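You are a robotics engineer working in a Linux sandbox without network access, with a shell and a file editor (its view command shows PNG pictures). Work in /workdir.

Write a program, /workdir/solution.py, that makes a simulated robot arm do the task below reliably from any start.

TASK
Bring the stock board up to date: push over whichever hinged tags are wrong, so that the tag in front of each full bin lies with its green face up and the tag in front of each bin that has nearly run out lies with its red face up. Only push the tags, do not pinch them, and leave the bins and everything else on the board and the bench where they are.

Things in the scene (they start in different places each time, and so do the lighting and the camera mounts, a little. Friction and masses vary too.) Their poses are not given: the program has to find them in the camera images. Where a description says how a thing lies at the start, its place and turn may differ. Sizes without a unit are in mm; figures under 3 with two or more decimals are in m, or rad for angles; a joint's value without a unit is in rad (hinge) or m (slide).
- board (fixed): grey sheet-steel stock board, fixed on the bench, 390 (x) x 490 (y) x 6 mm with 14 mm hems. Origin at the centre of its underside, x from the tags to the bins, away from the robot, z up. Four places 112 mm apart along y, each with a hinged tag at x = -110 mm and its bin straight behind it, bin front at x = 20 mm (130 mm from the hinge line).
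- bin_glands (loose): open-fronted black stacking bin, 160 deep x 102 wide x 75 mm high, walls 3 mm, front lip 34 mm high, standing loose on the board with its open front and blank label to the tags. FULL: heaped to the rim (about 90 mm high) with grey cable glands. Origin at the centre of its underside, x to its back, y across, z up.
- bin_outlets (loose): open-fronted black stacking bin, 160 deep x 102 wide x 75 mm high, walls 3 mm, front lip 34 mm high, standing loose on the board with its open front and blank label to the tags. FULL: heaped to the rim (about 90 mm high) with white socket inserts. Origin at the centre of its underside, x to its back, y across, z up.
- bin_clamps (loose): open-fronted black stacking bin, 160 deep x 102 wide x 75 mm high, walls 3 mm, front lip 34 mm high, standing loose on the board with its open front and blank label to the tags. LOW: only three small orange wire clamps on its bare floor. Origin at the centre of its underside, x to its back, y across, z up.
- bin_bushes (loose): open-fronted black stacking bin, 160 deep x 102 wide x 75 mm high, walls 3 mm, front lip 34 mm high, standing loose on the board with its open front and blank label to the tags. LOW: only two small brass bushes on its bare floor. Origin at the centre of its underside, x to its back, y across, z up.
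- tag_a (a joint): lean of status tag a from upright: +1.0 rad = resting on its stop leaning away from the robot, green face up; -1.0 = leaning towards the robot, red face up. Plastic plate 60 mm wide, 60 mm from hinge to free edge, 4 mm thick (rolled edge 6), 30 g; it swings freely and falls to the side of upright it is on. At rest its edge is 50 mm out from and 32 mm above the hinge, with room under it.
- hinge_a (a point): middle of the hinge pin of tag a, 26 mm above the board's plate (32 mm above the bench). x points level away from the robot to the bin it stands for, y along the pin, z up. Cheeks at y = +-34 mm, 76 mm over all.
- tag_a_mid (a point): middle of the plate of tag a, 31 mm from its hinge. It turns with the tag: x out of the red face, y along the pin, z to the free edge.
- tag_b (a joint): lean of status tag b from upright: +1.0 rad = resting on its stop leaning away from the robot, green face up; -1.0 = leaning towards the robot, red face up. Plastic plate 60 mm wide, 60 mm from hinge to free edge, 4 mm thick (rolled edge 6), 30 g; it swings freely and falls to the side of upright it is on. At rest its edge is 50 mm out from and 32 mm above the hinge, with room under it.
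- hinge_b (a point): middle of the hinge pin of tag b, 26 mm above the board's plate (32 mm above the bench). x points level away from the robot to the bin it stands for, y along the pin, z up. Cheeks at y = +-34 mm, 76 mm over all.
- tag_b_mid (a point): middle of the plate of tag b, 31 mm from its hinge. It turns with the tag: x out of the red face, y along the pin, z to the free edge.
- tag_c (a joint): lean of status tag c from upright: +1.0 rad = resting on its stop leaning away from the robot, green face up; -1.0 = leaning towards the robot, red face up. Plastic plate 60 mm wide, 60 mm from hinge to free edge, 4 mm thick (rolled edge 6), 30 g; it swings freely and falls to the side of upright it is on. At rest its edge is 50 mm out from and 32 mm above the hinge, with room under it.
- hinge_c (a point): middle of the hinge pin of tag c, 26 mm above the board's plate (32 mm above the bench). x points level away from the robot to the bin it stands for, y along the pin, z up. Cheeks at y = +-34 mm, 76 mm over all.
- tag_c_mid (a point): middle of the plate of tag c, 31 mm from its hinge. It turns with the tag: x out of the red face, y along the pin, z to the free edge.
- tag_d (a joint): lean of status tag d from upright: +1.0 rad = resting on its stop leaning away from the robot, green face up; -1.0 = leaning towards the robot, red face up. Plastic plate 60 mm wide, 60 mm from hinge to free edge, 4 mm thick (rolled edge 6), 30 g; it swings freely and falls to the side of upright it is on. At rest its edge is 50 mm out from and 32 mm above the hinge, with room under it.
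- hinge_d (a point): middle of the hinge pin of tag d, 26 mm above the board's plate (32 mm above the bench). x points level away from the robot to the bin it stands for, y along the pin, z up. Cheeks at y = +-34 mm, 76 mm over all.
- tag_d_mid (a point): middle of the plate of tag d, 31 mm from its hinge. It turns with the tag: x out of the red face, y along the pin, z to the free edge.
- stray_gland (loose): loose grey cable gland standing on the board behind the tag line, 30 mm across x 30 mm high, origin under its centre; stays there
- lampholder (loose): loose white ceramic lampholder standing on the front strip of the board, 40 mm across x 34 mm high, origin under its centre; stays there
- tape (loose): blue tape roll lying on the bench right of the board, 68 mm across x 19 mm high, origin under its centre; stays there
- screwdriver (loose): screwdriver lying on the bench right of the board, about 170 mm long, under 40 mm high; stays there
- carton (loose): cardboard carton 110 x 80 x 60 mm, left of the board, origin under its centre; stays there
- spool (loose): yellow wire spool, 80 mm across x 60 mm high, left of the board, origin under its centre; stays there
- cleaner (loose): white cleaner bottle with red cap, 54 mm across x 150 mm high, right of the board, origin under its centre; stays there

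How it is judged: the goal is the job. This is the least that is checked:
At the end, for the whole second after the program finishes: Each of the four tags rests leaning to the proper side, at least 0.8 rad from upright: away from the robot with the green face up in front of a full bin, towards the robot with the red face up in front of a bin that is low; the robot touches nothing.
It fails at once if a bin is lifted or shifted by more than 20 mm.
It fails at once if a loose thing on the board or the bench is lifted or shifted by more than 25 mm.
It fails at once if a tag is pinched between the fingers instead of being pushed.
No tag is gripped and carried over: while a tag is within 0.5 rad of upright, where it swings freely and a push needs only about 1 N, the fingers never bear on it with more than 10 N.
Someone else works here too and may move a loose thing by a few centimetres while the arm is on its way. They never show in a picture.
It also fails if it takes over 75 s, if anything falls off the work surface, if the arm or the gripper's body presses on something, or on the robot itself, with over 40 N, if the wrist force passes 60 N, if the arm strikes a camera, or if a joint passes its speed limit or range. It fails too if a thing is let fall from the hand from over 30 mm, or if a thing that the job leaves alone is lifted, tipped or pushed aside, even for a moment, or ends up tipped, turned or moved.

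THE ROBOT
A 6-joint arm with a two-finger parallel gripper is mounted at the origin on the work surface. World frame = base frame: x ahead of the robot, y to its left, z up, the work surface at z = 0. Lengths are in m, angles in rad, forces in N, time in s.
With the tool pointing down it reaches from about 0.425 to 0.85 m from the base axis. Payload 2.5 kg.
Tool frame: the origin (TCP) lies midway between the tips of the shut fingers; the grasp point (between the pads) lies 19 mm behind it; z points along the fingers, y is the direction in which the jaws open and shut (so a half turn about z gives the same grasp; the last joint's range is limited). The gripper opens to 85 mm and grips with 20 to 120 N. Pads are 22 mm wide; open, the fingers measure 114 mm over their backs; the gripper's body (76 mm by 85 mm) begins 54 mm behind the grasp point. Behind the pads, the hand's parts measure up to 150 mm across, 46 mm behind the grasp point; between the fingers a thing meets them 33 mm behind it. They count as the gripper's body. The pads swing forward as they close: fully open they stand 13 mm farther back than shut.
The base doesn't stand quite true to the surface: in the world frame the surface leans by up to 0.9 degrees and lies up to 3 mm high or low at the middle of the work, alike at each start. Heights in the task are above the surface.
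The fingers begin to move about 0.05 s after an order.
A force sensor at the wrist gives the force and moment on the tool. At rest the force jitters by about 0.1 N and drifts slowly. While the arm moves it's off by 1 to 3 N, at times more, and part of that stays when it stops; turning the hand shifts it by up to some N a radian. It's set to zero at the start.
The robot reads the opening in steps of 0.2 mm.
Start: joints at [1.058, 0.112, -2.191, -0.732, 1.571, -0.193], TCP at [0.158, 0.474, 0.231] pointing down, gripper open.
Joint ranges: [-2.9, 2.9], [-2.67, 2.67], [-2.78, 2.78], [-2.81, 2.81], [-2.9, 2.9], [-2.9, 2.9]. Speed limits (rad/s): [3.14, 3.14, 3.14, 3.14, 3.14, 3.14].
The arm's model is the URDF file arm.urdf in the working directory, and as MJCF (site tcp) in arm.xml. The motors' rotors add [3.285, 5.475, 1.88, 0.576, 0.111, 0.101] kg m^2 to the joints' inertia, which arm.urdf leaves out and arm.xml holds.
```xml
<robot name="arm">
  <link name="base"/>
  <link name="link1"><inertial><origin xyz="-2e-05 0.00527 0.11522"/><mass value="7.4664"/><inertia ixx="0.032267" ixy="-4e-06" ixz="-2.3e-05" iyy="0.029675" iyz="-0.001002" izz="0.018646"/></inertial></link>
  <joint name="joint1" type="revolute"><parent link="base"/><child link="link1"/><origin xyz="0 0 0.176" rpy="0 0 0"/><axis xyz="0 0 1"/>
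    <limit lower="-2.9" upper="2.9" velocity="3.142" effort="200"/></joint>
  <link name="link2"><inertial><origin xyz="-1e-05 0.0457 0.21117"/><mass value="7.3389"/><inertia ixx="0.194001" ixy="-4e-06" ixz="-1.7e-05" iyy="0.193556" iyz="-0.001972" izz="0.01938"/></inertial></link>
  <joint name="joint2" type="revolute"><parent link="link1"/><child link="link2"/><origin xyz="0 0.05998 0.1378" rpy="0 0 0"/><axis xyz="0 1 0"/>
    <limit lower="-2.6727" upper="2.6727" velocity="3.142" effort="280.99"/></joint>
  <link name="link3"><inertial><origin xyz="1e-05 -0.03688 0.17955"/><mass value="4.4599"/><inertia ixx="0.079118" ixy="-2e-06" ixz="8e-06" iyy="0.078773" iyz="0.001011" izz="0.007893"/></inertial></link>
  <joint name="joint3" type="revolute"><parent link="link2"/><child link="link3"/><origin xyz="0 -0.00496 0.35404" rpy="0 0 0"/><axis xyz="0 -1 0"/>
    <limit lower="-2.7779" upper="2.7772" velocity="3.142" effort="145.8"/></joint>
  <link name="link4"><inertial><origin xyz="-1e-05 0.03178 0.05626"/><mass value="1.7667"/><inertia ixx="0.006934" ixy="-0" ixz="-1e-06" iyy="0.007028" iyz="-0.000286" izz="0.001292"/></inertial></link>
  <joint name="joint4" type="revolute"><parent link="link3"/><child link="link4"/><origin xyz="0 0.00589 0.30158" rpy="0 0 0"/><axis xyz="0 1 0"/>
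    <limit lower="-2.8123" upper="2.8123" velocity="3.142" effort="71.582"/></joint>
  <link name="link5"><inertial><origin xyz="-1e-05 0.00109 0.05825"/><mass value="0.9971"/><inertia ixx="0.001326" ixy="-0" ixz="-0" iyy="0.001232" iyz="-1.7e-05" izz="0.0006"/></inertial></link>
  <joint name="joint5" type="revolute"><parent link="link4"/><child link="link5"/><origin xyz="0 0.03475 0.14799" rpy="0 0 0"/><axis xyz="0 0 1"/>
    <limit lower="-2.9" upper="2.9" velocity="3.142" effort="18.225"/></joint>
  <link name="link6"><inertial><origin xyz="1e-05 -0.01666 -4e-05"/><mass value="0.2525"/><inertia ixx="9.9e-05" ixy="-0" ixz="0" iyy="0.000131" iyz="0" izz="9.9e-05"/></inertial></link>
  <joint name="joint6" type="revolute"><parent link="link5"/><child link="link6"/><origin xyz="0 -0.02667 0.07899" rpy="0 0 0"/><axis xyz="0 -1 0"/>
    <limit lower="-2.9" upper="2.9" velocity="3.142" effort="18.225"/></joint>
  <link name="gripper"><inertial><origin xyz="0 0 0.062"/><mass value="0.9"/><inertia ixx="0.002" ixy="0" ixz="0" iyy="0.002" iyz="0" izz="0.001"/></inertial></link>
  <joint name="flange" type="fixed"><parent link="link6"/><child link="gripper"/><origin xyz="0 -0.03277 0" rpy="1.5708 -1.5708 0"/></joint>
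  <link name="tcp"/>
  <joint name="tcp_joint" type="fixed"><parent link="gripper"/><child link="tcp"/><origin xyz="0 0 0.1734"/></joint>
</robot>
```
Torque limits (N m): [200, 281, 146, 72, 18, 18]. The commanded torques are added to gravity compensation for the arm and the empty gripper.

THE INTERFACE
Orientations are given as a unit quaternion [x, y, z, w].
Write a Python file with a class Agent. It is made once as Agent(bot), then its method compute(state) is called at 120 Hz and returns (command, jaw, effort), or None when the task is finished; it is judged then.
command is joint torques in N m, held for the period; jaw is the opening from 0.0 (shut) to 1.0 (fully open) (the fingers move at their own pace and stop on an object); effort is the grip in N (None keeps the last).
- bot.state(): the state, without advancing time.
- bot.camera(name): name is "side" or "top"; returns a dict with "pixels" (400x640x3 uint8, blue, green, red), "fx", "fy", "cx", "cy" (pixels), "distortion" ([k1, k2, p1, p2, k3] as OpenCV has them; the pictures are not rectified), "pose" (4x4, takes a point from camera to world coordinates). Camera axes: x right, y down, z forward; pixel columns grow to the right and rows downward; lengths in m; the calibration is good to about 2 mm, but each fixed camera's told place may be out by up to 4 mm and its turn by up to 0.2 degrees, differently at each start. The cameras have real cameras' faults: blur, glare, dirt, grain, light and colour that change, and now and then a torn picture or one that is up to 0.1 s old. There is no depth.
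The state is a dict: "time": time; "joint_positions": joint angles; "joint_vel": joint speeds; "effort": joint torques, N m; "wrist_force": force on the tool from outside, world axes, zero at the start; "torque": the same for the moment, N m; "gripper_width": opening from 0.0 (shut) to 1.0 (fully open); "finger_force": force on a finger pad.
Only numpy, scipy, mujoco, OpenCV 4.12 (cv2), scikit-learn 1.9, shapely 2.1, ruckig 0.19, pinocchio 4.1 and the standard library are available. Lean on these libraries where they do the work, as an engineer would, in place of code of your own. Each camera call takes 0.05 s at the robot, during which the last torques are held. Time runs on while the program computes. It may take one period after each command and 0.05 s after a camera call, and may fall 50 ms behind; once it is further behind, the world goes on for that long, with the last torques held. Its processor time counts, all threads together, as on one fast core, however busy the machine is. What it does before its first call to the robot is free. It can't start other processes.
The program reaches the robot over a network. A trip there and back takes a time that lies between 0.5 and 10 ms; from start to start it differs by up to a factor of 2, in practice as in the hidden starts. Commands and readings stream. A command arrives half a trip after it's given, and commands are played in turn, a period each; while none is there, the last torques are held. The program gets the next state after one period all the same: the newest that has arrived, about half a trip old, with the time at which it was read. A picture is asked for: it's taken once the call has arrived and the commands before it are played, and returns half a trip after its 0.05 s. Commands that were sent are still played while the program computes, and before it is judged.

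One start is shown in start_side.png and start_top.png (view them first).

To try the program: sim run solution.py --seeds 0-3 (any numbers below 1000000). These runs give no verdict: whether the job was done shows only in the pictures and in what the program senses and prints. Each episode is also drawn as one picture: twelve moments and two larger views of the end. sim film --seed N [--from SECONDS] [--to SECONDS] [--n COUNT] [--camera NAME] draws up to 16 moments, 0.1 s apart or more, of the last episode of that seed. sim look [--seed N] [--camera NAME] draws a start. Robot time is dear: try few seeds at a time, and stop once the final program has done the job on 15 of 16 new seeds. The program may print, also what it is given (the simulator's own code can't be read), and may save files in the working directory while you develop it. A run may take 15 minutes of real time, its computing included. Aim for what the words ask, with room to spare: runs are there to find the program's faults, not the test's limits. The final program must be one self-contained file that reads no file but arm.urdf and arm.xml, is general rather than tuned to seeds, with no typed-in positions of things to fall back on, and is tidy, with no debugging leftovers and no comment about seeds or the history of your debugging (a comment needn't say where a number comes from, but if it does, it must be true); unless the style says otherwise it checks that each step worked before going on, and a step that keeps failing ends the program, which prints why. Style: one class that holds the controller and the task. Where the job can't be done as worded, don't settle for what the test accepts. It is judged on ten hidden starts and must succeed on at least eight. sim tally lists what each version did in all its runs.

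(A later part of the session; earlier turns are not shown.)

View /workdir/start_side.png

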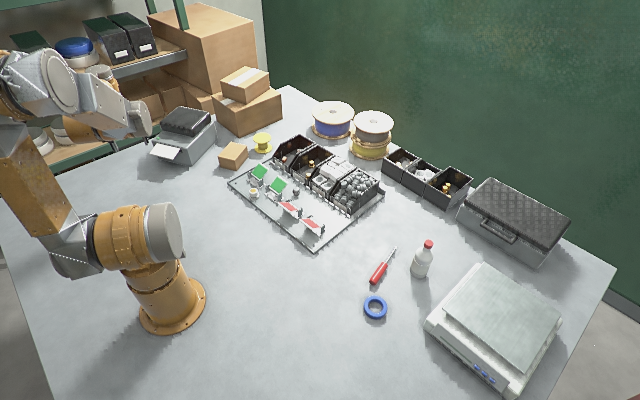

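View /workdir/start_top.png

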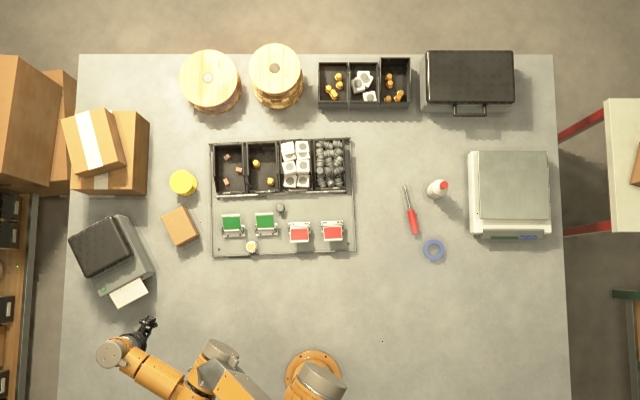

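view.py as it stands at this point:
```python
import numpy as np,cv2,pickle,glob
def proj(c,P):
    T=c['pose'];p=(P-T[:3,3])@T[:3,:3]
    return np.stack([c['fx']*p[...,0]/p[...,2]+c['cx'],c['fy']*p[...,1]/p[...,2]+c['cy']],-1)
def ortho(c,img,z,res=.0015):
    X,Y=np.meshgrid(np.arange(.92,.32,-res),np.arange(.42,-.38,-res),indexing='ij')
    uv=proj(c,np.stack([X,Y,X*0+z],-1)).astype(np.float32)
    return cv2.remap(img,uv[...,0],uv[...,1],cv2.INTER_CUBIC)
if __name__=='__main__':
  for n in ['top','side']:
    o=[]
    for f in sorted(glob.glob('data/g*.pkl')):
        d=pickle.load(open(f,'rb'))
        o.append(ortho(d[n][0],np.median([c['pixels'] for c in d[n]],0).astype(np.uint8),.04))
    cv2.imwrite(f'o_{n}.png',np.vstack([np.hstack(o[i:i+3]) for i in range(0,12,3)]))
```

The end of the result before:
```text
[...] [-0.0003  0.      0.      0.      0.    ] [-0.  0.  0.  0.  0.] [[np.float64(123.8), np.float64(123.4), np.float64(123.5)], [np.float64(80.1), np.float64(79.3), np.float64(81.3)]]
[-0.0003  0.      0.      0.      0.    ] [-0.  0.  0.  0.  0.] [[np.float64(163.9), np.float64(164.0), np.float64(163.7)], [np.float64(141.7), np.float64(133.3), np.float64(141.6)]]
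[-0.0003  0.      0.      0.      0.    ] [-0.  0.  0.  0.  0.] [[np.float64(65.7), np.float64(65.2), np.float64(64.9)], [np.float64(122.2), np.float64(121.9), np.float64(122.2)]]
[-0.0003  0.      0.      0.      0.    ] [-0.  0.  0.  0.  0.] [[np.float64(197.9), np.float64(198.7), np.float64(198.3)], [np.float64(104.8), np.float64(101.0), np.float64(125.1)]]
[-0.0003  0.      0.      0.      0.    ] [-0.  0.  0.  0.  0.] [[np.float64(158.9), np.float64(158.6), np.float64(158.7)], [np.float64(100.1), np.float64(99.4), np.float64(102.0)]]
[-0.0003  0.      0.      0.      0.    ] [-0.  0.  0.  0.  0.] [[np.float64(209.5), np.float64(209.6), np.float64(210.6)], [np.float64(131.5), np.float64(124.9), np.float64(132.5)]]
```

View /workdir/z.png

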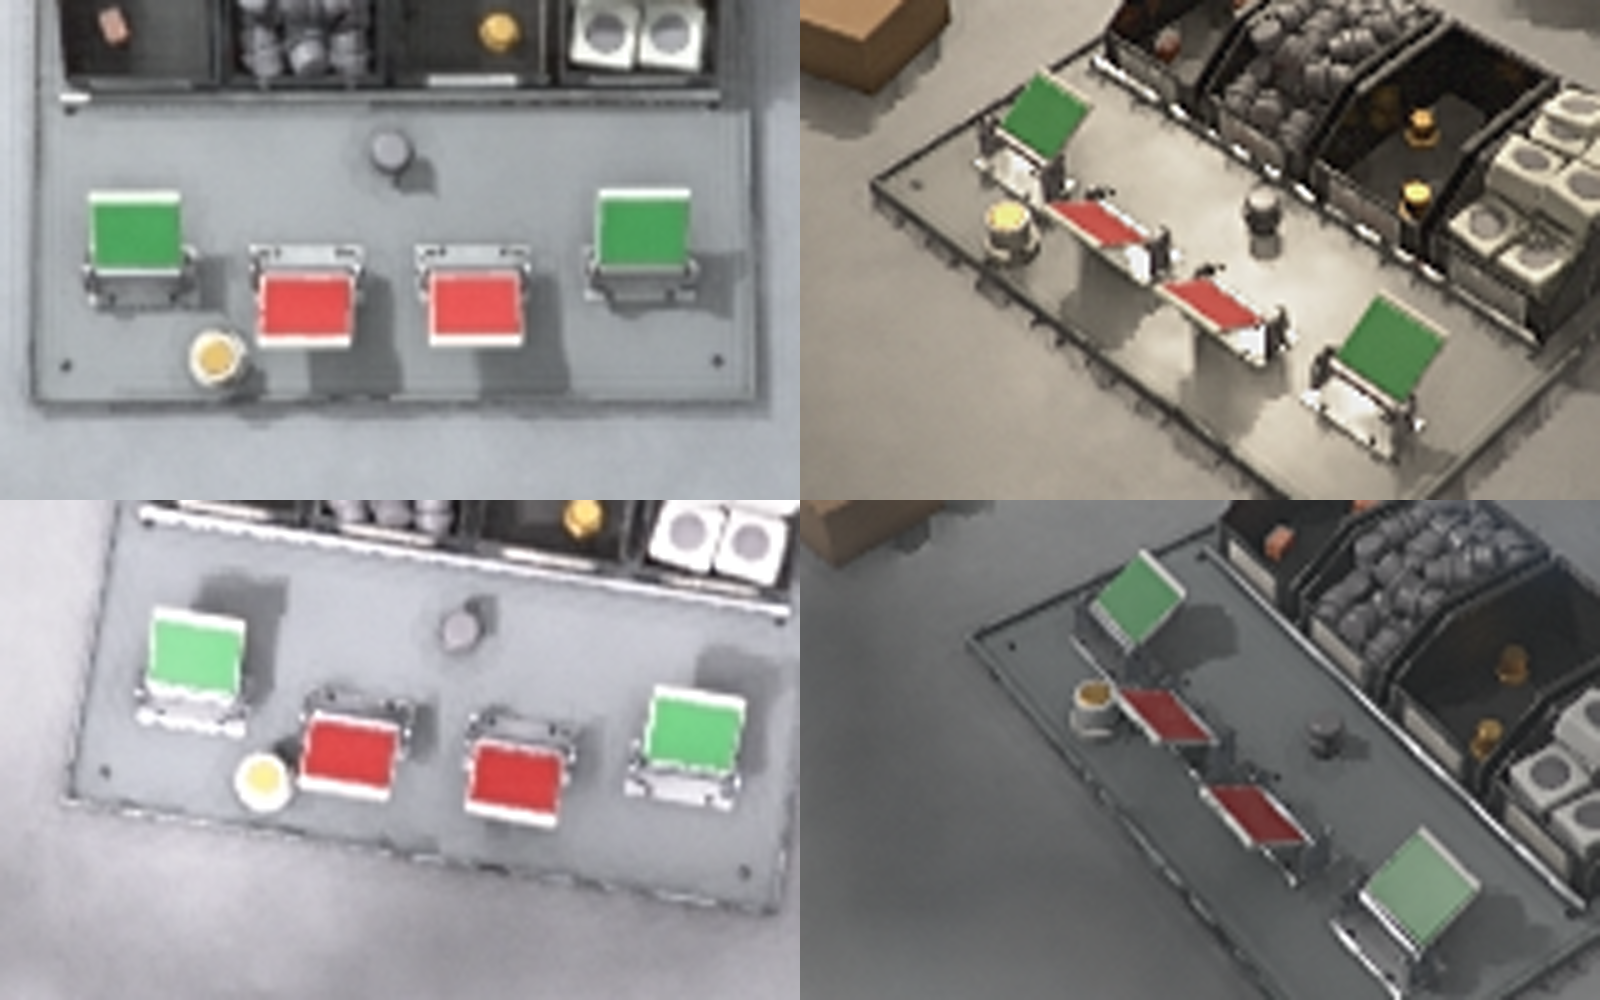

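```bash
cd /workdir; cat > solution.py <<'E'
"""Brings the stock board up to date by pushing the wrong tags over with shut fingers.

The arm looks from its start pose, where it hides nothing, pushes one wrong tag over, goes back
and looks again, until the cameras show every tag on its proper side.
"""
import cv2
import mujoco
import numpy as np
from ruckig import InputParameter, Ruckig, Trajectory
from scipy.optimize import least_squares
from scipy.spatial.transform import Rotation

DT = 1 / 120
UP = np.array([0.0, 0.0, 1.0])

# The board, in the row frame: origin on the bench under the middle of the hinge line,
# x towards the bins, y along the pins.
PLACES = 0.112 * np.array([1.5, 0.5, -0.5, -1.5])
GREEN, RED = 1, -1                # the side a tag leans to
COLOUR = {GREEN: "green", RED: "red"}
HINGE_HEIGHT = 0.032
TAG_LENGTH = 0.060
TAG_LEAN = 1.0
FACE_MIDDLE = 0.030               # from the hinge to the middle of the coloured face
FACE_SIZE = (0.046, 0.056)        # along the plate, along the pin
BIN_INSIDE = (0.165, 0.270)       # stretch of x that is clear of a bin's lip and back wall
HEAP_HEIGHT = 0.070
FULL_BINS = 2

# The push.
CONTACT_DEPTH = 0.015             # the tag's edge meets the finger this far behind its tip
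FINGER_REACH = 0.0125             # from the tool axis to the finger's leading corner
TWIST = 0.25                      # turn about the tool axis, so that only one finger touches
BEST_TILT = 0.25                  # finger tip ahead of the hand, under the tag's edge
ELBOW_LIMIT = -2.58               # folded further, the wrist comes close to the shoulder
HOVER_HEIGHT = 0.135
STAND_OFF = 0.014
FOLLOW_THROUGH = 0.022            # how far past the hinge the finger carries on
TOUCH_FORCE = 1.5
ABORT_FORCE = 7.0
TRIES = 3
LAST_PUSH_TIME = 62.0


class Failure(Exception):
    """A step that cannot be made to work."""


class Agent:
    def __init__(self, bot):
        cv2.setNumThreads(1)
        self.bot = bot
        self.model = mujoco.MjModel.from_xml_path("arm.xml")
        self.data = mujoco.MjData(self.model)
        self.state = None
        self.target = None
        self.target_vel = np.zeros(6)
        self.integral = np.zeros(6)
        self.force = np.zeros(3)
        self.steps = self.run()

    def compute(self, state):
        self.state = state
        self.force += 0.3 * (np.asarray(state["wrist_force"]) - self.force)
        try:
            return next(self.steps), 0.0, 20.0
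        except StopIteration:
            return None
        except Failure as failure:
            print(f"Stopped: {failure}")
            return None

    # ------------------------------------------------------------------ task

    def run(self):
        home = self.target = np.array(self.state["joint_positions"])
        yield from self.hold(0.1)
        row, sides, wanted = yield from self.look(self.survey)
        print("Tags, left to right:", *(COLOUR[s] for s in sides),
              "- wanted:", *(COLOUR[s] for s in wanted))
        tries = np.zeros(len(PLACES), int)
        while (sides != wanted).any():
            tag = min(np.flatnonzero(sides != wanted), key=lambda i: tries[i])
            if tries[tag] == TRIES:
                raise Failure(f"tag {tag + 1} is still wrong after {TRIES} pushes")
            if self.state["time"] > LAST_PUSH_TIME:
                raise Failure(f"no time left to push tag {tag + 1}")
            yield from self.push(row, tag, sides[tag], tries[tag])
            tries[tag] += 1
            yield from self.move_joints(home)
            sides = yield from self.look(lambda views: self.read_tags(views, row))
            print(f"After pushing tag {tag + 1}:", *(COLOUR[s] for s in sides))
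        print("The board is up to date.")

    def push(self, row, tag, side, attempt):
        """Swings one tag over by its free edge and leaves the hand above the board."""
        hinge = self.to_world(row, [0.0, PLACES[tag], HINGE_HEIGHT])
        out = side * np.array([np.cos(row[3]), np.sin(row[3]), 0.0])

        def edge(lean):
            return TAG_LENGTH * (np.sin(lean) * out + np.cos(lean) * UP)

        # A repeated push starts wider and a little lower, in case the first one missed the edge.
        rest = hinge + edge(TAG_LEAN) - 0.002 * attempt * UP
        start = rest + (STAND_OFF + 0.005 * attempt) * out
        turn, to_tcp = self.choose_hand_pose(row[3], side, start)
        above = np.append(start[:2], row[2] + HOVER_HEIGHT)

        def go(points, speed, limit):
            return self.move_tool(np.asarray(points) + to_tcp, turn, speed, limit)

        def here():
            return self.tool_pose(self.target)[0] - to_tcp

        yield from self.move_joints(self.reach(above + to_tcp, turn))
        yield from self.hold(0.15)
        if self.state["gripper_width"] > 0.03:
            raise Failure("the fingers did not shut")

        free = yield from go([start], 0.09, ABORT_FORCE)
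        if free:
            yield from self.hold(0.2)
            # Pushed level, the edge either slides up the finger or sticks and is felt.
            yield from go([rest - 0.007 * out], 0.02, TOUCH_FORCE)
            # The finger then rises a little more steeply than the edge, so friction cannot jam it.
            leans = np.linspace(TAG_LEAN + 0.05, 0.3, 16)
            arc = [here() + edge(lean) - edge(leans[0]) for lean in leans]
            end = arc[-1] - ((arc[-1] - hinge) @ out + FOLLOW_THROUGH) * out
            free = yield from go(arc[1:] + [end], 0.05, ABORT_FORCE)
        if not free:
            print(f"The finger met resistance at tag {tag + 1}; backing off.")
        yield from go([np.append(here()[:2], above[2])], 0.15, np.inf)

    def choose_hand_pose(self, yaw, side, contact):
        """The tool's turn, and the offset from the finger's contact point to the TCP.

        The tip is tilted under the tag as far as the elbow allows; close to the base that can
        mean a slight tilt the other way.
        """
        for tilt in np.linspace(BEST_TILT, -BEST_TILT - 0.1, 13):
            tilted = Rotation.from_euler("ZYX", [yaw, side * tilt, np.pi])
            offset = tilted.apply([side * FINGER_REACH, 0.0, CONTACT_DEPTH])
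            turn = (tilted * Rotation.from_euler("z", TWIST)).as_matrix()
            joints, error = self.solve(contact + offset, turn, self.target, 30)
            if error < 1e-4 and ELBOW_LIMIT < joints[2] < -0.4:
                return turn, offset
        raise Failure("a tag is out of reach")

    # ---------------------------------------------------------------- vision

    def look(self, interpret):
        """Takes pictures with the arm at rest until interpret() can make sense of them."""
        for attempt in range(TRIES + 1):
            yield from self.hold(0.25)
            yield self.integral
            views = [self.photograph(name) for name in ("top", "side")]
            try:
                return interpret(views)
            except Failure:
                if attempt == TRIES:
                    raise
            finally:
                yield self.integral
                self.target = np.array(self.state["joint_positions"])

    def photograph(self, name):
        """The median of three pictures, as maps of brightness, redness and greenness."""
        shots = [self.bot.camera(name) for _ in range(3)]
        a, b, c = (shot["pixels"] for shot in shots)
        image = np.maximum(np.minimum(a, b), np.minimum(np.maximum(a, b), c)).astype(np.float32)
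        image /= np.median(image[::8, ::8].reshape(-1, 3), axis=0) + 1
        blue, green, red = cv2.split(image)
        warm, magenta = red - green, red + blue - 2 * green
        return {**shots[0], "grey": (blue + green + red) / 3,
                RED: np.minimum(warm, magenta).clip(0),
                GREEN: np.minimum(-warm, -magenta).clip(0)}

    @staticmethod
    def sample(view, channel, points):
        """The values of one of a view's maps at a grid of world points."""
        local = (points - view["pose"][:3, 3]) @ view["pose"][:3, :3]
        x, y = local[..., 0] / local[..., 2], local[..., 1] / local[..., 2]
        k1, k2, p1, p2, k3 = view["distortion"]
        r2 = x * x + y * y
        radial = 1 + r2 * (k1 + r2 * (k2 + r2 * k3))
        u = view["fx"] * (x * radial + 2 * p1 * x * y + p2 * (r2 + 2 * x * x)) + view["cx"]
        v = view["fy"] * (y * radial + 2 * p2 * x * y + p1 * (r2 + 2 * y * y)) + view["cy"]
        return cv2.remap(view[channel], u.astype(np.float32), v.astype(np.float32),
                         cv2.INTER_LINEAR)

    @staticmethod
    def to_world(row, points):
        """Row frame to world; row is (x, y, z, yaw)."""
        return np.asarray(points) @ Rotation.from_euler("z", row[3]).as_matrix().T + row[:3]

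    @staticmethod
    def grid(xs, ys, z):
        return np.stack(np.meshgrid(xs, ys, [z], indexing="ij"), -1)[:, :, 0]

    @staticmethod
    def on_face(tag, side, along=0.0, across=0.0):
        """Row-frame points on a resting tag's upper face, measured from the face's middle."""
        radius, half_thickness = FACE_MIDDLE + along, 0.002
        sin, cos = np.sin(TAG_LEAN), np.cos(TAG_LEAN)
        return np.stack([side * (radius * sin - half_thickness * cos), PLACES[tag] + across,
                         HINGE_HEIGHT + radius * cos + half_thickness * sin], -1)

    def survey(self, views):
        """The pose of the row of tags, the side each lies on and the side each should lie on."""
        row = self.find_row(views)
        for _ in range(2):
            row = self.refine_row(views, row, self.read_tags(views, row))
        return row, self.read_tags(views, row), self.read_bins(views, row)

    def find_row(self, views):
        """Searches the bench within reach for four coloured patches that line up as tags do."""
        step = 0.005
        xs, ys = np.arange(0.2, 0.9, step), np.arange(-0.6, 0.6, step)
        offset, _, height = self.on_face(0, GREEN)
        plane = self.grid(xs, ys, height)
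        patches = {}
        for side in COLOUR:
            colour = sum(self.sample(view, side, plane) for view in views)
            contrast = cv2.blur(colour, (7, 9)) - cv2.blur(colour, (21, 21))
            patches[side] = np.sqrt(contrast.clip(0))

        def shifted(side, place, yaw):
            x, y, _ = self.to_world([0, 0, 0, yaw], [side * offset, place, 0]) / step
            return cv2.warpAffine(patches[side], np.array([[1, 0, -y], [0, 1, -x]]),
                                  (len(ys), len(xs)))

        best, row = -1.0, None
        for yaw in np.arange(-0.7, 0.701, 0.035):
            score = sum(np.maximum(shifted(GREEN, place, yaw), shifted(RED, place, yaw))
                        for place in PLACES)
            _, peak, _, (j, i) = cv2.minMaxLoc(score)
            if peak > best:
                best, row = peak, np.array([xs[i], ys[j], 0.0, yaw])
        return row

    def match_face(self, view, row, tag, side):
        """How well a coloured face shows near its expected place (up to 1), and where."""
        step, half, slack = 0.001, 38, 12
        span = step * np.arange(-half - slack, half + slack + 1)
        points = self.on_face(tag, side, *np.meshgrid(span, span, indexing="ij"))
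        patch = self.sample(view, side, self.to_world(row, points))
        inside = [abs(span[slack:-slack]) <= size / 2 for size in FACE_SIZE]
        template = cv2.GaussianBlur(np.outer(*inside).astype(np.float32), (0, 0), 2.5)
        fit = cv2.matchTemplate(patch, template, cv2.TM_CCOEFF_NORMED)
        _, quality, _, (j, i) = cv2.minMaxLoc(fit)
        # A faint tint of the right shape is not paint.
        quality *= min(1.0, patch.std() / 0.025)
        return quality, self.to_world(row, points[half + i, half + j])

    def read_tags(self, views, row):
        """The side on which each tag rests."""
        sides = []
        for tag in range(len(PLACES)):
            seen = {side: max(self.match_face(view, row, tag, side)[0] for view in views)
                    for side in COLOUR}
            side = max(seen, key=seen.get)
            if seen[side] < 0.7 or seen[side] - seen[-side] < 0.2:
                raise Failure(f"tag {tag + 1} cannot be seen resting on either side")
            sides.append(side)
        return np.array(sides)

    def refine_row(self, views, row, sides):
        """Fits the row's pose to both cameras' lines of sight to the faces."""
        sights = []
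        for view in views:
            for tag, side in enumerate(sides):
                quality, point = self.match_face(view, row, tag, side)
                if quality > 0.7:
                    ray = point - view["pose"][:3, 3]
                    sights.append((self.on_face(tag, side), point, ray / np.linalg.norm(ray)))
        faces, points, rays = map(np.array, zip(*sights))

        def misses(pose):
            # The bench's height is known better than the cameras can measure it.
            return np.append(np.cross(self.to_world(pose, faces) - points, rays), 3 * pose[2])

        fit = least_squares(misses, row)
        if abs(fit.fun).max() > 0.012:
            raise Failure("the cameras disagree on where the tags are")
        return fit.x

    def read_bins(self, views, row):
        """The side each tag should lie on: a heap is brighter and rougher than a bin's floor."""
        scores = np.zeros(len(PLACES))
        xs, ys = np.arange(*BIN_INSIDE, 0.002), np.arange(-0.034, 0.035, 0.002)
        for view in views:
            for tag, place in enumerate(PLACES):
                points = self.to_world(row, self.grid(xs, place + ys, HEAP_HEIGHT))
                patch = self.sample(view, "grey", points)
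                detail = cv2.GaussianBlur(patch, (0, 0), 1.5) - cv2.GaussianBlur(patch, (0, 0), 4)
                scores[tag] += np.log(np.median(patch) * np.median(abs(detail)) + 1e-5)
        ranked = np.sort(scores)[::-1]
        if ranked[FULL_BINS - 1] - ranked[FULL_BINS] < 0.7:
            raise Failure("the full bins cannot be told from the low ones")
        return np.where(scores >= ranked[FULL_BINS - 1], GREEN, RED)

    # ---------------------------------------------------------------- motion

    def tool_pose(self, joints):
        self.data.qpos[:] = joints
        mujoco.mj_kinematics(self.model, self.data)
        return self.data.site_xpos[0].copy(), self.data.site_xmat[0].reshape(3, 3).copy()

    def solve(self, position, turn, guess, iterations):
        """Inverse kinematics by damped Newton steps; returns the joints and the last error."""
        joints, jacobian = guess.copy(), np.zeros((6, 6))
        for _ in range(iterations):
            at, facing = self.tool_pose(joints)
            error = np.append(position - at, Rotation.from_matrix(turn @ facing.T).as_rotvec())
            if np.linalg.norm(error) < 1e-6:
                break
            mujoco.mj_comPos(self.model, self.data)
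            mujoco.mj_jacSite(self.model, self.data, jacobian[:3], jacobian[3:], 0)
            step = np.linalg.solve(jacobian.T @ jacobian + 1e-6 * np.eye(6), jacobian.T @ error)
            joints += step / max(1.0, abs(step).max() / 0.25)
        return joints, np.linalg.norm(error)

    def reach(self, position, turn):
        joints, error = self.solve(position, turn, self.target, 40)
        if error > 1e-4 or (abs(joints) > self.model.jnt_range[:, 1] - 0.1).any():
            raise Failure("the place above a tag is out of reach")
        return joints

    @staticmethod
    def profile(start, goal, speed, acceleration, jerk):
        """Yields the positions of a smooth rest-to-rest move, one for each period."""
        count = len(start)
        request, trajectory = InputParameter(count), Trajectory(count)
        request.current_position, request.target_position = list(start), list(goal)
        request.max_velocity = [speed] * count
        request.max_acceleration = [acceleration] * count
        request.max_jerk = [jerk] * count
        Ruckig(count).calculate(request, trajectory)
        for time in np.arange(DT, trajectory.duration + DT, DT):
            yield np.array(trajectory.at_time(min(time, trajectory.duration))[0])

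    def move_joints(self, goal):
        start = self.target
        span = max(abs(goal - start).max(), 1e-6)
        for (done,) in self.profile([0.0], [span], 1.3, 2.5, 10.0):
            yield self.servo(start + (goal - start) * done / span)
        if abs(goal - self.state["joint_positions"]).max() > 0.05:
            raise Failure("the arm did not get where it was sent")

    def move_tool(self, points, turn, speed, force_limit):
        """Takes the TCP through the points; returns False if the force limit stopped it."""
        points = np.vstack([self.tool_pose(self.target)[0], points])
        marks = np.append(0.0, np.cumsum(np.linalg.norm(np.diff(points, axis=0), axis=1)))
        tare = self.force.copy()
        for (done,) in self.profile([0.0], [marks[-1]], speed, 0.4, 3.0):
            if np.linalg.norm(self.force - tare) > force_limit:
                self.target_vel = np.zeros(6)
                return False
            position = np.array([np.interp(done, marks, axis) for axis in points.T])
            yield self.servo(self.solve(position, turn, self.target, 3)[0])
        return True

    def hold(self, seconds):
        for _ in range(round(seconds / DT)):
            yield self.servo(self.target)

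    def servo(self, target):
        """Torques that follow the target: inertia feed-forward and PID."""
        velocity = (target - self.target) / DT
        acceleration = ((velocity - self.target_vel) / DT).clip(-4, 4)
        error = self.target - self.state["joint_positions"]
        rate = velocity - self.state["joint_vel"]
        self.target, self.target_vel = target, velocity
        self.tool_pose(target)
        mujoco.mj_comPos(self.model, self.data)
        mujoco.mj_makeM(self.model, self.data)
        inertial = np.zeros(6)
        mujoco.mj_mulM(self.model, self.data, inertial, acceleration)
        self.integral = (self.integral + 4.0 * KP * error * DT).clip(-I_LIMIT, I_LIMIT)
        return inertial + KP * error + KD * rate + self.integral
E
python - <<'E'
s=open('/workdir/solution.py').read()
s=s.replace('''LAST_PUSH_TIME = 62.0
''','''LAST_PUSH_TIME = 62.0

# Joint servo.
KP = np.array([900.0, 1300.0, 700.0, 250.0, 70.0, 50.0])
KD = np.array([100.0, 140.0, 70.0, 22.0, 4.5, 3.5])
I_LIMIT = np.array([15.0, 20.0, 12.0, 6.0, 3.0, 3.0])
''')
open('/workdir/solution.py','w').write(s)
E
cat > tv.py <<'E'
import numpy as np,pickle,glob,time,sys
import solution as S
np.set_printoptions(precision=2,suppress=True,linewidth=200)
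class B:
    def __init__(s,d): s.d=d;s.i=0
    def camera(s,n): s.i+=1;return s.d[n][s.i%3]
E=[]
for f in sorted(glob.glob('data/g*.pkl')):
    a=S.Agent(B(pickle.load(open(f,'rb'))));t=time.time()
    v=[a.photograph(n) for n in('top','side')]
    try: row,sides,want=a.survey(v)
    except S.Failure as e: print(f,e);continue
    t=time.time()-t
    q=np.array([[[a.match_face(w,row,i,k*s)[0] for i,s in enumerate(sides)] for w in v] for k in(1,-1)])
    e=np.array([[a.match_face(w,row,i,s)[1]-a.to_world(row,a.on_face(i,s)) for i,s in enumerate(sides)] for w in v])*1e3
    E.append([[e[c][sides==s].mean(0) for s in(1,-1)] for c in (0,1)])
    sc=[]
    import cv2
    xs, ys = np.arange(*S.BIN_INSIDE, 0.002), np.arange(-0.034, 0.035, 0.002)
    for w in v:
        r=[]
        for p in S.PLACES:
            P=a.sample(w,'grey',a.to_world(row,a.grid(xs,p+ys,S.HEAP_HEIGHT)))
            r.append(np.log(np.median(P)*np.median(abs(cv2.GaussianBlur(P,(0,0),1.5)-cv2.GaussianBlur(P,(0,0),4)))+1e-5))
        r=np.array(r);sc.append(r[want>0].min()-r[want<0].max())
    a.target=np.array([1.058, 0.112, -2.191, -0.732, 1.571, -0.193]);tl=[]
    for i in range(4):
        c=a.to_world(row,[-.0645,S.PLACES[i],.064]);T,_=a.choose_hand_pose(row[3],-1,c);tl.append(np.arcsin(T[0,2]))
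    print(row*[1e3,1e3,1e3,57.3],sides,want,'t%.2f'%t,'q',q[0].min(1),q[1].max(1),'bins',np.array(sc),'tilt',np.array(tl))
print(np.nanmean(E,0),np.nanstd(E,0))
E
python tv.py
```

```text
[461.24  -3.73  -0.81   9.1 ] [-1  1  1 -1] [-1  1 -1  1] t0.50 q [0.98 0.96] [0.2  0.16] bins [1.82 2.59] tilt [-0.2  -0.25 -0.15  0.15]
[447.65  72.27  -0.38 -10.23] [-1 -1  1  1] [ 1  1 -1 -1] t0.55 q [0.98 0.97] [0.09 0.23] bins [0.77 2.79] tilt [ 0.25 -0.1  -0.3  -0.3 ]
[464.43 -49.43   0.44  -8.44] [ 1 -1 -1  1] [-1  1  1 -1] t0.50 q [0.98 0.98] [0.12 0.12] bins [1.46 2.69] tilt [ 0.05 -0.15 -0.2  -0.05]
[468.49  11.77   0.21   1.54] [ 1 -1 -1  1] [-1  1 -1  1] t0.49 q [0.98 0.97] [0.01 0.24] bins [1.91 2.68] tilt [ 0.   -0.15 -0.15  0.  ]
[492.03  16.7    0.38  -8.85] [ 1  1 -1 -1] [-1 -1  1  1] t0.56 q [0.98 0.97] [0.01 0.43] bins [1.34 1.97] tilt [ 0.25  0.05 -0.1  -0.1 ]
[490.52  59.33   0.54  -4.85] [-1  1 -1  1] [ 1 -1  1 -1] t0.55 q [0.98 0.92] [0.15 0.05] bins [1.82 2.83] tilt [ 0.25  0.05 -0.1  -0.1 ]
[464.38  19.91   1.14  -2.79] [ 1  1 -1 -1] [ 1 -1  1 -1] t0.48 q [0.98 0.98] [0.06 0.17] bins [1.75 2.34] tilt [ 0.1  -0.15 -0.2  -0.1 ]
[502.58   9.61   0.67  -5.55] [ 1  1 -1 -1] [-1  1 -1  1] t0.44 q [0.98 0.97] [0.16 0.01] bins [1.11 2.34] tilt [ 0.25  0.05 -0.05  0.05]
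[434.26  76.56  -0.36   5.77] [ 1 -1  1 -1] [-1  1 -1  1] t0.45 q [0.98 0.98] [0.02 0.  ] bins [2.05 2.73] tilt [-0.1  -0.25 -0.3  -0.2 ]
[498.72   2.77  -0.14   5.47] [-1  1 -1  1] [ 1 -1  1 -1] t0.47 q [0.97 0.95] [0.01 0.03] bins [0.23 3.07] tilt [ 0.05 -0.05  0.    0.25]
[494.09 -20.38   0.65  -7.56] [ 1 -1 -1  1] [-1  1 -1  1] t0.47 q [0.98 0.98] [0.   0.18] bins [1.35 2.63] tilt [ 0.25  0.   -0.05  0.  ]
[465.8  -23.58   0.8   -9.36] [ 1 -1 -1  1] [-1  1  1 -1] t0.52 q [0.36 0.98] [0.08 0.  ] bins [0.52 2.69] tilt [ 0.25 -0.15 -0.2  -0.15]
[[[ 0.04 -0.57  0.11]
  [ 0.27 -0.8  -0.27]]

 [[ 0.52  1.16  0.2 ]
  [-0.35  0.65  0.41]]] [[[2.01 1.94 1.22]
  [2.29 1.99 1.39]]

 [[1.88 2.98 1.06]
  [3.27 3.16 2.01]]]
```

```bash
cd /workdir; cat > devtail.py <<'E'

import pickle as _p, time as _t
_Base=Agent
class Agent(_Base):
    def __init__(s,bot):
        super().__init__(bot); s.log=[]; s.ev=[]; s.pics=[]
    def compute(s,st):
        r=super().compute(st)
        s.log.append(np.concatenate([[st['time']],st['joint_positions'],s.target,st['wrist_force'],st['joint_vel'],r[0] if r else np.zeros(6),[st['gripper_width'],st['finger_force']]]))
        if r is None:
            n='data/l%d.pkl'%(_t.time()*1000); _p.dump((np.array(s.log),s.ev,getattr(s,'sv',None),s.pics),open(n,'wb')); print(n)
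        return r
    def survey(s,v):
        s.sv=super().survey(v); print(np.round(s.sv[0],3)); return s.sv
    def move_tool(s,p,turn,speed,lim):
        a=len(s.log); r=yield from super().move_tool(p,turn,speed,lim)
        s.ev.append((a,len(s.log),speed,r,turn)); return r
E
cat > an.py <<'E'
import numpy as np,pickle,glob,sys,cv2,solution as S
np.set_printoptions(precision=1,suppress=True,linewidth=200)
a=S.Agent(None)
def plot(t,ys,lim,name,W=1600,H=220):
    im=np.full((H,W,3),255,np.uint8);cols=[(0,0,255),(0,160,0),(255,0,0),(0,160,220),(200,0,200),(0,0,0)]
    cv2.line(im,(0,H//2),(W,H//2),(180,)*3)
    for s in range(int(t[0])+1,int(t[-1])+1):
        x=int((s-t[0])/(t[-1]-t[0])*W);cv2.line(im,(x,0),(x,H),(225,)*3);cv2.putText(im,str(s),(x,H-3),0,.35,(0,0,0))
    for y,c in zip(ys.T,cols): cv2.polylines(im,[np.c_[(t-t[0])/(t[-1]-t[0])*W,H/2-y/lim*H/2].astype(np.int32)],0,c)
    cv2.putText(im,f'{name} +-{lim}',(5,15),0,.5,(0,0,0));im[-1]=0;return im
for f in sorted(glob.glob('data/l*.pkl'))[-int(sys.argv[1]):]:
    L,ev,sv,_=pickle.load(open(f,'rb'));t=L[:,0]
    P=np.array([a.tool_pose(q)[0] for q in L[:,1:7]]);R=np.array([a.tool_pose(q)[0] for q in L[:,7:13]]);F=L[:,13:16]
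    row=sv[0];Rm=S.Rotation.from_euler('z',row[3]).as_matrix();Q=(P-row[:3])@Rm*1e3
    Fs=cv2.blur(F,(1,5))
    print(f,'T %.1f'%t[-1],'minq3 %.2f'%L[:,3].min())
    for i,j,sp,r,T in ev:
        if len(sys.argv)>2 or sp in(.02,.05): print('  t%.1f'%t[i],sp,r,'tilt%.2f'%(T[:,2]@Rm[:,0]),Q[i],Q[j],'err',abs(P-R)[i:j].max(0)*1e3,'dF %.1f'%np.linalg.norm(Fs[i:j]-Fs[i],axis=1).max(), 'F late %.1f'%np.linalg.norm(Fs[(i+j)//2:j]-Fs[j],axis=1).max())
k=t<float(sys.argv[2]) if len(sys.argv)>2 else t>0
cv2.imwrite('p.png',np.vstack([plot(t[k],Q[k][:,[0,2]],150,'x,z'),plot(t[k],(P-R)[k]*1e3,10,'err'),plot(t[k],(L[:,1:7]-L[:,7:13])[k],.02,'qerr'),plot(t[k],F[k],6,'F'),plot(t[k],L[k,22:28],30,'tau')]))
E
cat solution.py devtail.py > dev.py; sim run dev.py --seeds 0; python an.py 1 24
```

View /workdir/p.png

```text
seed 0: ran (38.79 s, 0.12 s of it while the program computed)
  peaks (forces smoothed over 0.04 s; joint_speed as a share of its limit): {'wrist_N': 3.81, 'joint_speed': 0.42}
  printed:
    [ 0.448  0.072 -0.    -0.179]
    Tags, left to right: red red green green - wanted: green green red red
    After pushing tag 1: green red green green
    After pushing tag 2: green green green green
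    After pushing tag 3: green green red green
    After pushing tag 4: green green red red
    The board is up to date.
    data/l1799215582698.pkl
seed 0 drawn, picture: /workdir/pics/film_13_0.png
1 run
data/l1799215582698.pkl T 37.5 minq3 -2.58
  t2.6 0.09 True tilt0.25 [-72.7 167.5 117.4] [-72.4 167.7  47.1] err [1.6 1.4 1. ] dF 1.3 F late 1.0
  t3.9 0.02 True tilt0.25 [-72.6 167.5  46.6] [-51.9 167.9  46.8] err [1.5 1.7 1.4] dF 0.8 F late 0.9
  t5.1 0.05 True tilt0.25 [-51.9 167.9  46.8] [ 13.7 168.3  75. ] err [0.5 0.2 0.9] dF 1.4 F late 1.2
  t6.9 0.15 True tilt0.25 [ 13.7 168.3  75. ] [ 13.4 167.8 116.8] err [1.9 0.5 0.8] dF 1.0 F late 1.1
  t11.5 0.09 True tilt-0.10 [-78.4  55.3 121.1] [-78.4  56.1  51. ] err [0.5 0.7 1.1] dF 1.4 F late 1.3
  t12.8 0.02 False tilt-0.10 [-78.8  56.   50.4] [-65.9  56.4  49.6] err [1.2 1.7 1.1] dF 2.6 F late 3.5
  t13.6 0.05 True tilt-0.10 [-65.9  56.4  49.6] [ 7.9 56.  78.2] err [1.5 0.5 3.3] dF 3.9 F late 1.0
  t15.5 0.15 True tilt-0.10 [ 7.9 56.  78.2] [  7.7  55.9 120.9] err [1.8 0.1 4.1] dF 1.2 F late 1.0
  t20.3 0.09 True tilt-0.25 [ 72.9 -57.  117.1] [ 73.1 -55.9  47.1] err [0.8 1.1 1.2] dF 1.2 F late 1.0
  t21.7 0.02 True tilt-0.25 [ 72.9 -55.9  46.6] [ 51.9 -56.1  46.8] err [1.9 0.4 3.4] dF 1.0 F late 0.6
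  t22.9 0.05 True tilt-0.25 [ 51.9 -56.1  46.8] [-13.5 -56.   74.3] err [3.  0.6 1.7] dF 1.5 F late 1.3
  t24.7 0.15 True tilt-0.25 [-13.5 -56.   74.3] [-14.1 -56.  117. ] err [1.5 0.3 1.1] dF 1.6 F late 1.5
  t29.8 0.09 True tilt-0.25 [  72.7 -169.   117.1] [  73.2 -168.1   47.1] err [1.  1.2 1.2] dF 1.4 F late 1.3
  t31.2 0.02 True tilt-0.25 [  72.9 -168.    46.6] [  52.  -168.1   46.8] err [1.5 2.1 3.4] dF 0.7 F late 0.6
  t32.4 0.05 True tilt-0.25 [  52.  -168.1   46.8] [ -13.4 -168.    74.3] err [2.9 1.1 1.7] dF 1.0 F late 1.1
  t34.2 0.15 True tilt-0.25 [ -13.4 -168.    74.3] [ -14.  -167.9  117. ] err [1.4 0.7 1.1] dF 1.3 F late 1.5
```

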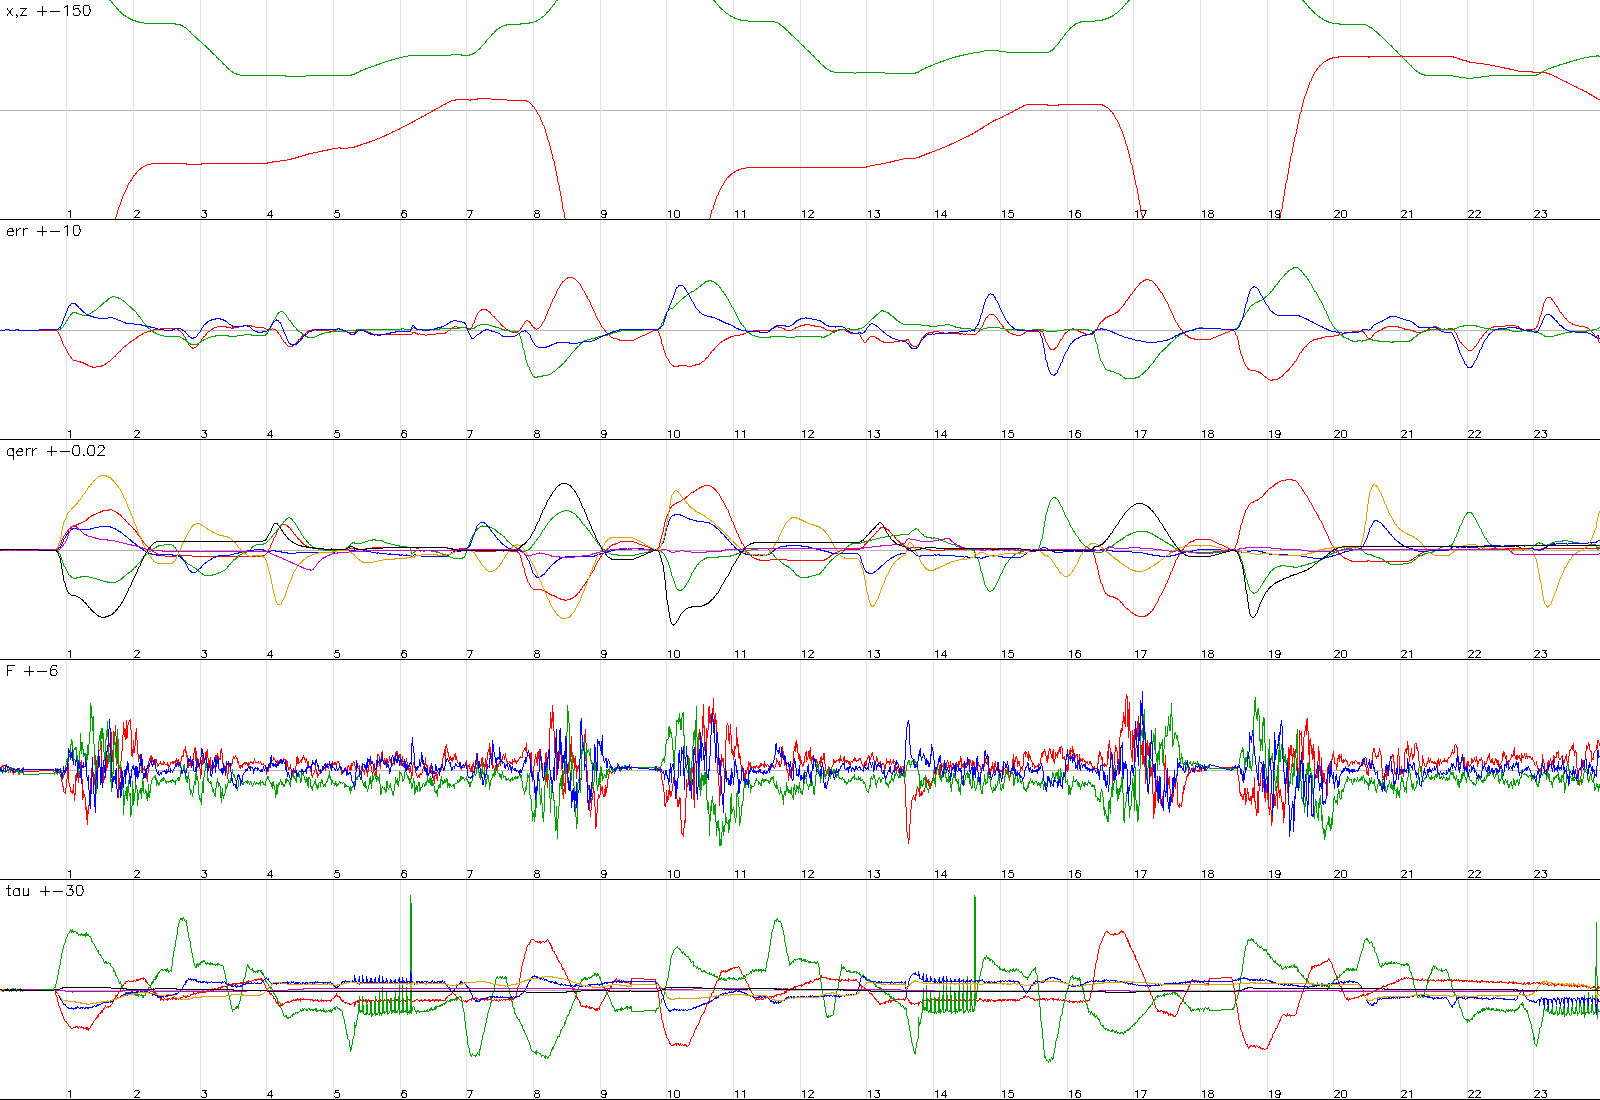

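```bash
cd /workdir; sim film --seed 0 --from 12.4 --to 15.8 --n 12
```

View /workdir/pics/film_13_0.png

```text
picture: /workdir/pics/part_0_0.png
```

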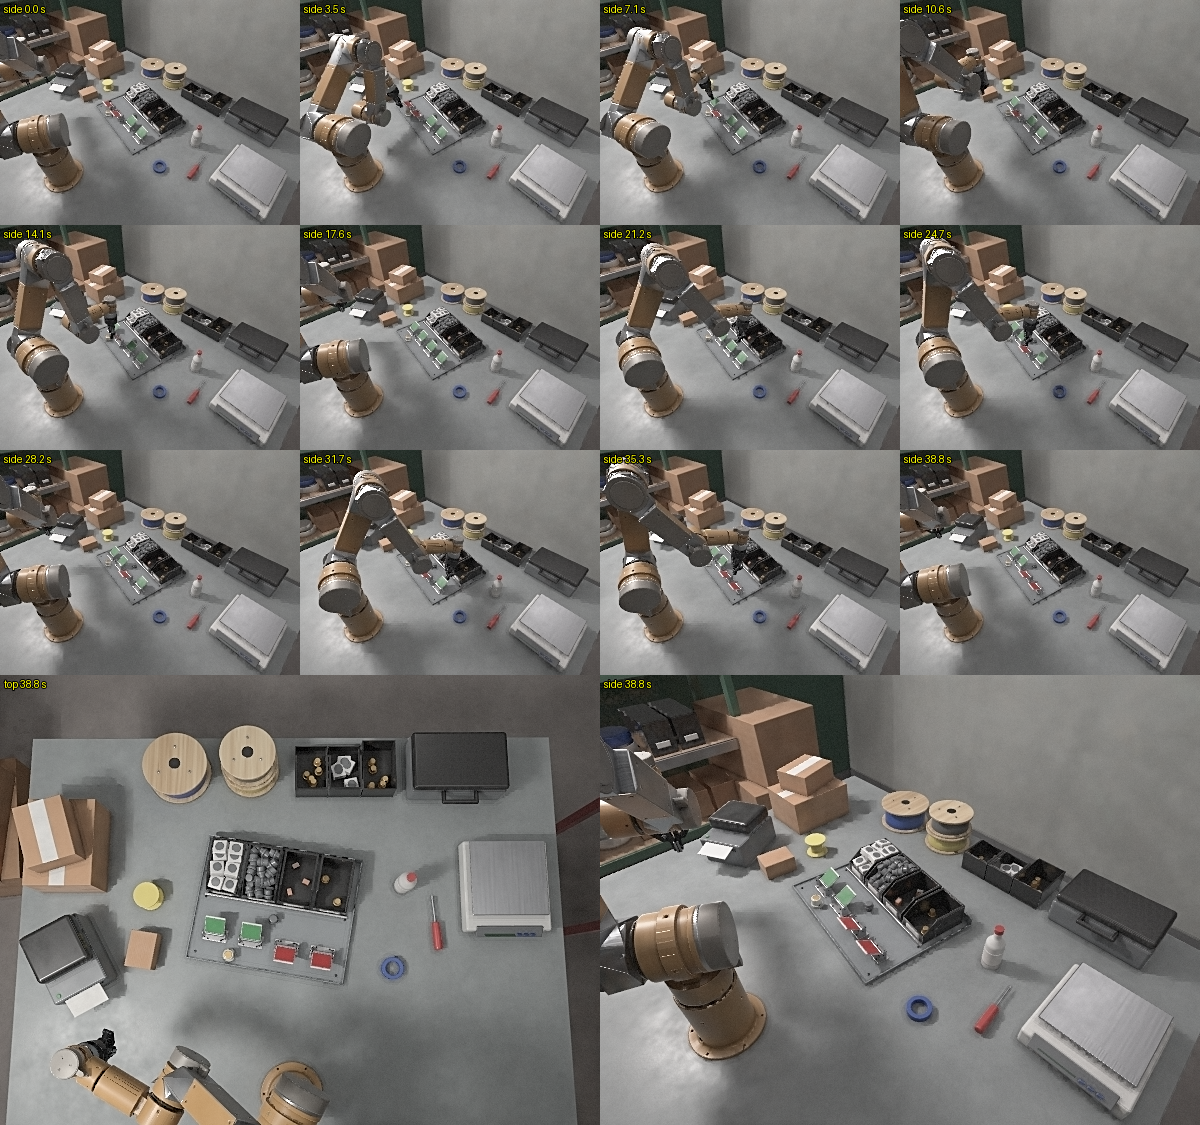

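```bash
cd /workdir; cat > fr.py <<'E'
import numpy as np,pickle,glob,mujoco,cv2,sys
np.set_printoptions(precision=2,suppress=True)
m=mujoco.MjModel.from_xml_path('arm.xml');m.opt.gravity[:]=0;d=mujoco.MjData(m)
for f in sorted(glob.glob('data/l*.pkl'))[-int(sys.argv[1]):]:
  L=pickle.load(open(f,'rb'))[0];q=L[:,1:7];v=cv2.GaussianBlur(L[:,16:22],(1,15),0);tau=cv2.GaussianBlur(L[:,22:28],(1,15),0);a=np.gradient(v,axis=0)*120
  I=[]
  for i in range(len(q)):
    d.qpos[:]=q[i];d.qvel[:]=v[i];d.qacc[:]=a[i];mujoco.mj_inverse(m,d);I.append(d.qfrc_inverse.copy())
  r=tau-np.array(I)
  print(np.array([np.linalg.lstsq(np.c_[np.sign(v[k,j]),v[k,j],np.ones(k.sum())],r[k,j],rcond=None)[0] for j in range(6) for k in [abs(v[:,j])>.01]]).T)
E
python fr.py 1
cat solution.py > touch.py; cat >> touch.py <<'E'
_B=Agent
class Agent(_B):
    def run(s):
        home=s.target=np.array(s.state["joint_positions"])
        yield from s.hold(.1)
        row,sides,w=yield from s.look(s.survey); print(row)
        T=Rotation.from_euler("ZYX",[row[3],0,np.pi]).as_matrix()
        for p,h in [(s.to_world(row,[.082,.168,0]),.006),(s.to_world(row,[.082,-.168,0]),.006),(np.array([.33,-.30,0]),0)]:
            top=np.append(p[:2],.13)
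            yield from s.move_joints(s.reach(top,T))
            yield from s.move_tool([np.append(p[:2],.022)],T,.12,7); yield from s.hold(.3)
            r=yield from s.move_tool([np.append(p[:2],-.008)],T,.01,2.)
            print(r,(s.tool_pose(s.state['joint_positions'])[0]-[0,0,h])*1e3,s.force)
            yield from s.move_tool([top],T,.15,np.inf)
E
sim run touch.py --seeds 3
```

```text
[[ 2.84  5.7   2.15  1.57  0.34  0.35]
 [ 2.38  3.29  1.57  1.05  0.2   0.17]
 [ 0.03  0.02 -0.01  0.   -0.    0.  ]]
seed 3: ran (20.39 s, 0.12 s of it while the program computed)
  peaks (forces smoothed over 0.04 s; joint_speed as a share of its limit): {'wrist_N': 7.81, 'joint_speed': 0.39}
  printed:
    [4.68611154e-01 1.17920861e-02 2.03733611e-04 2.73595312e-02]
    False [546.05992946 182.09337056   4.36199048] [-0.92785815 -0.44251899  1.91407521]
    False [ 5.55231778e+02 -1.53839041e+02  2.33671710e-01] [-1.89864997  0.61374116  3.25300942]
    False [ 330.00468633 -299.98837341   -2.48604306] [-0.36677082  0.41389818  2.10094718]
seed 3 drawn, picture: /workdir/pics/film_14_3.png
1 run
```

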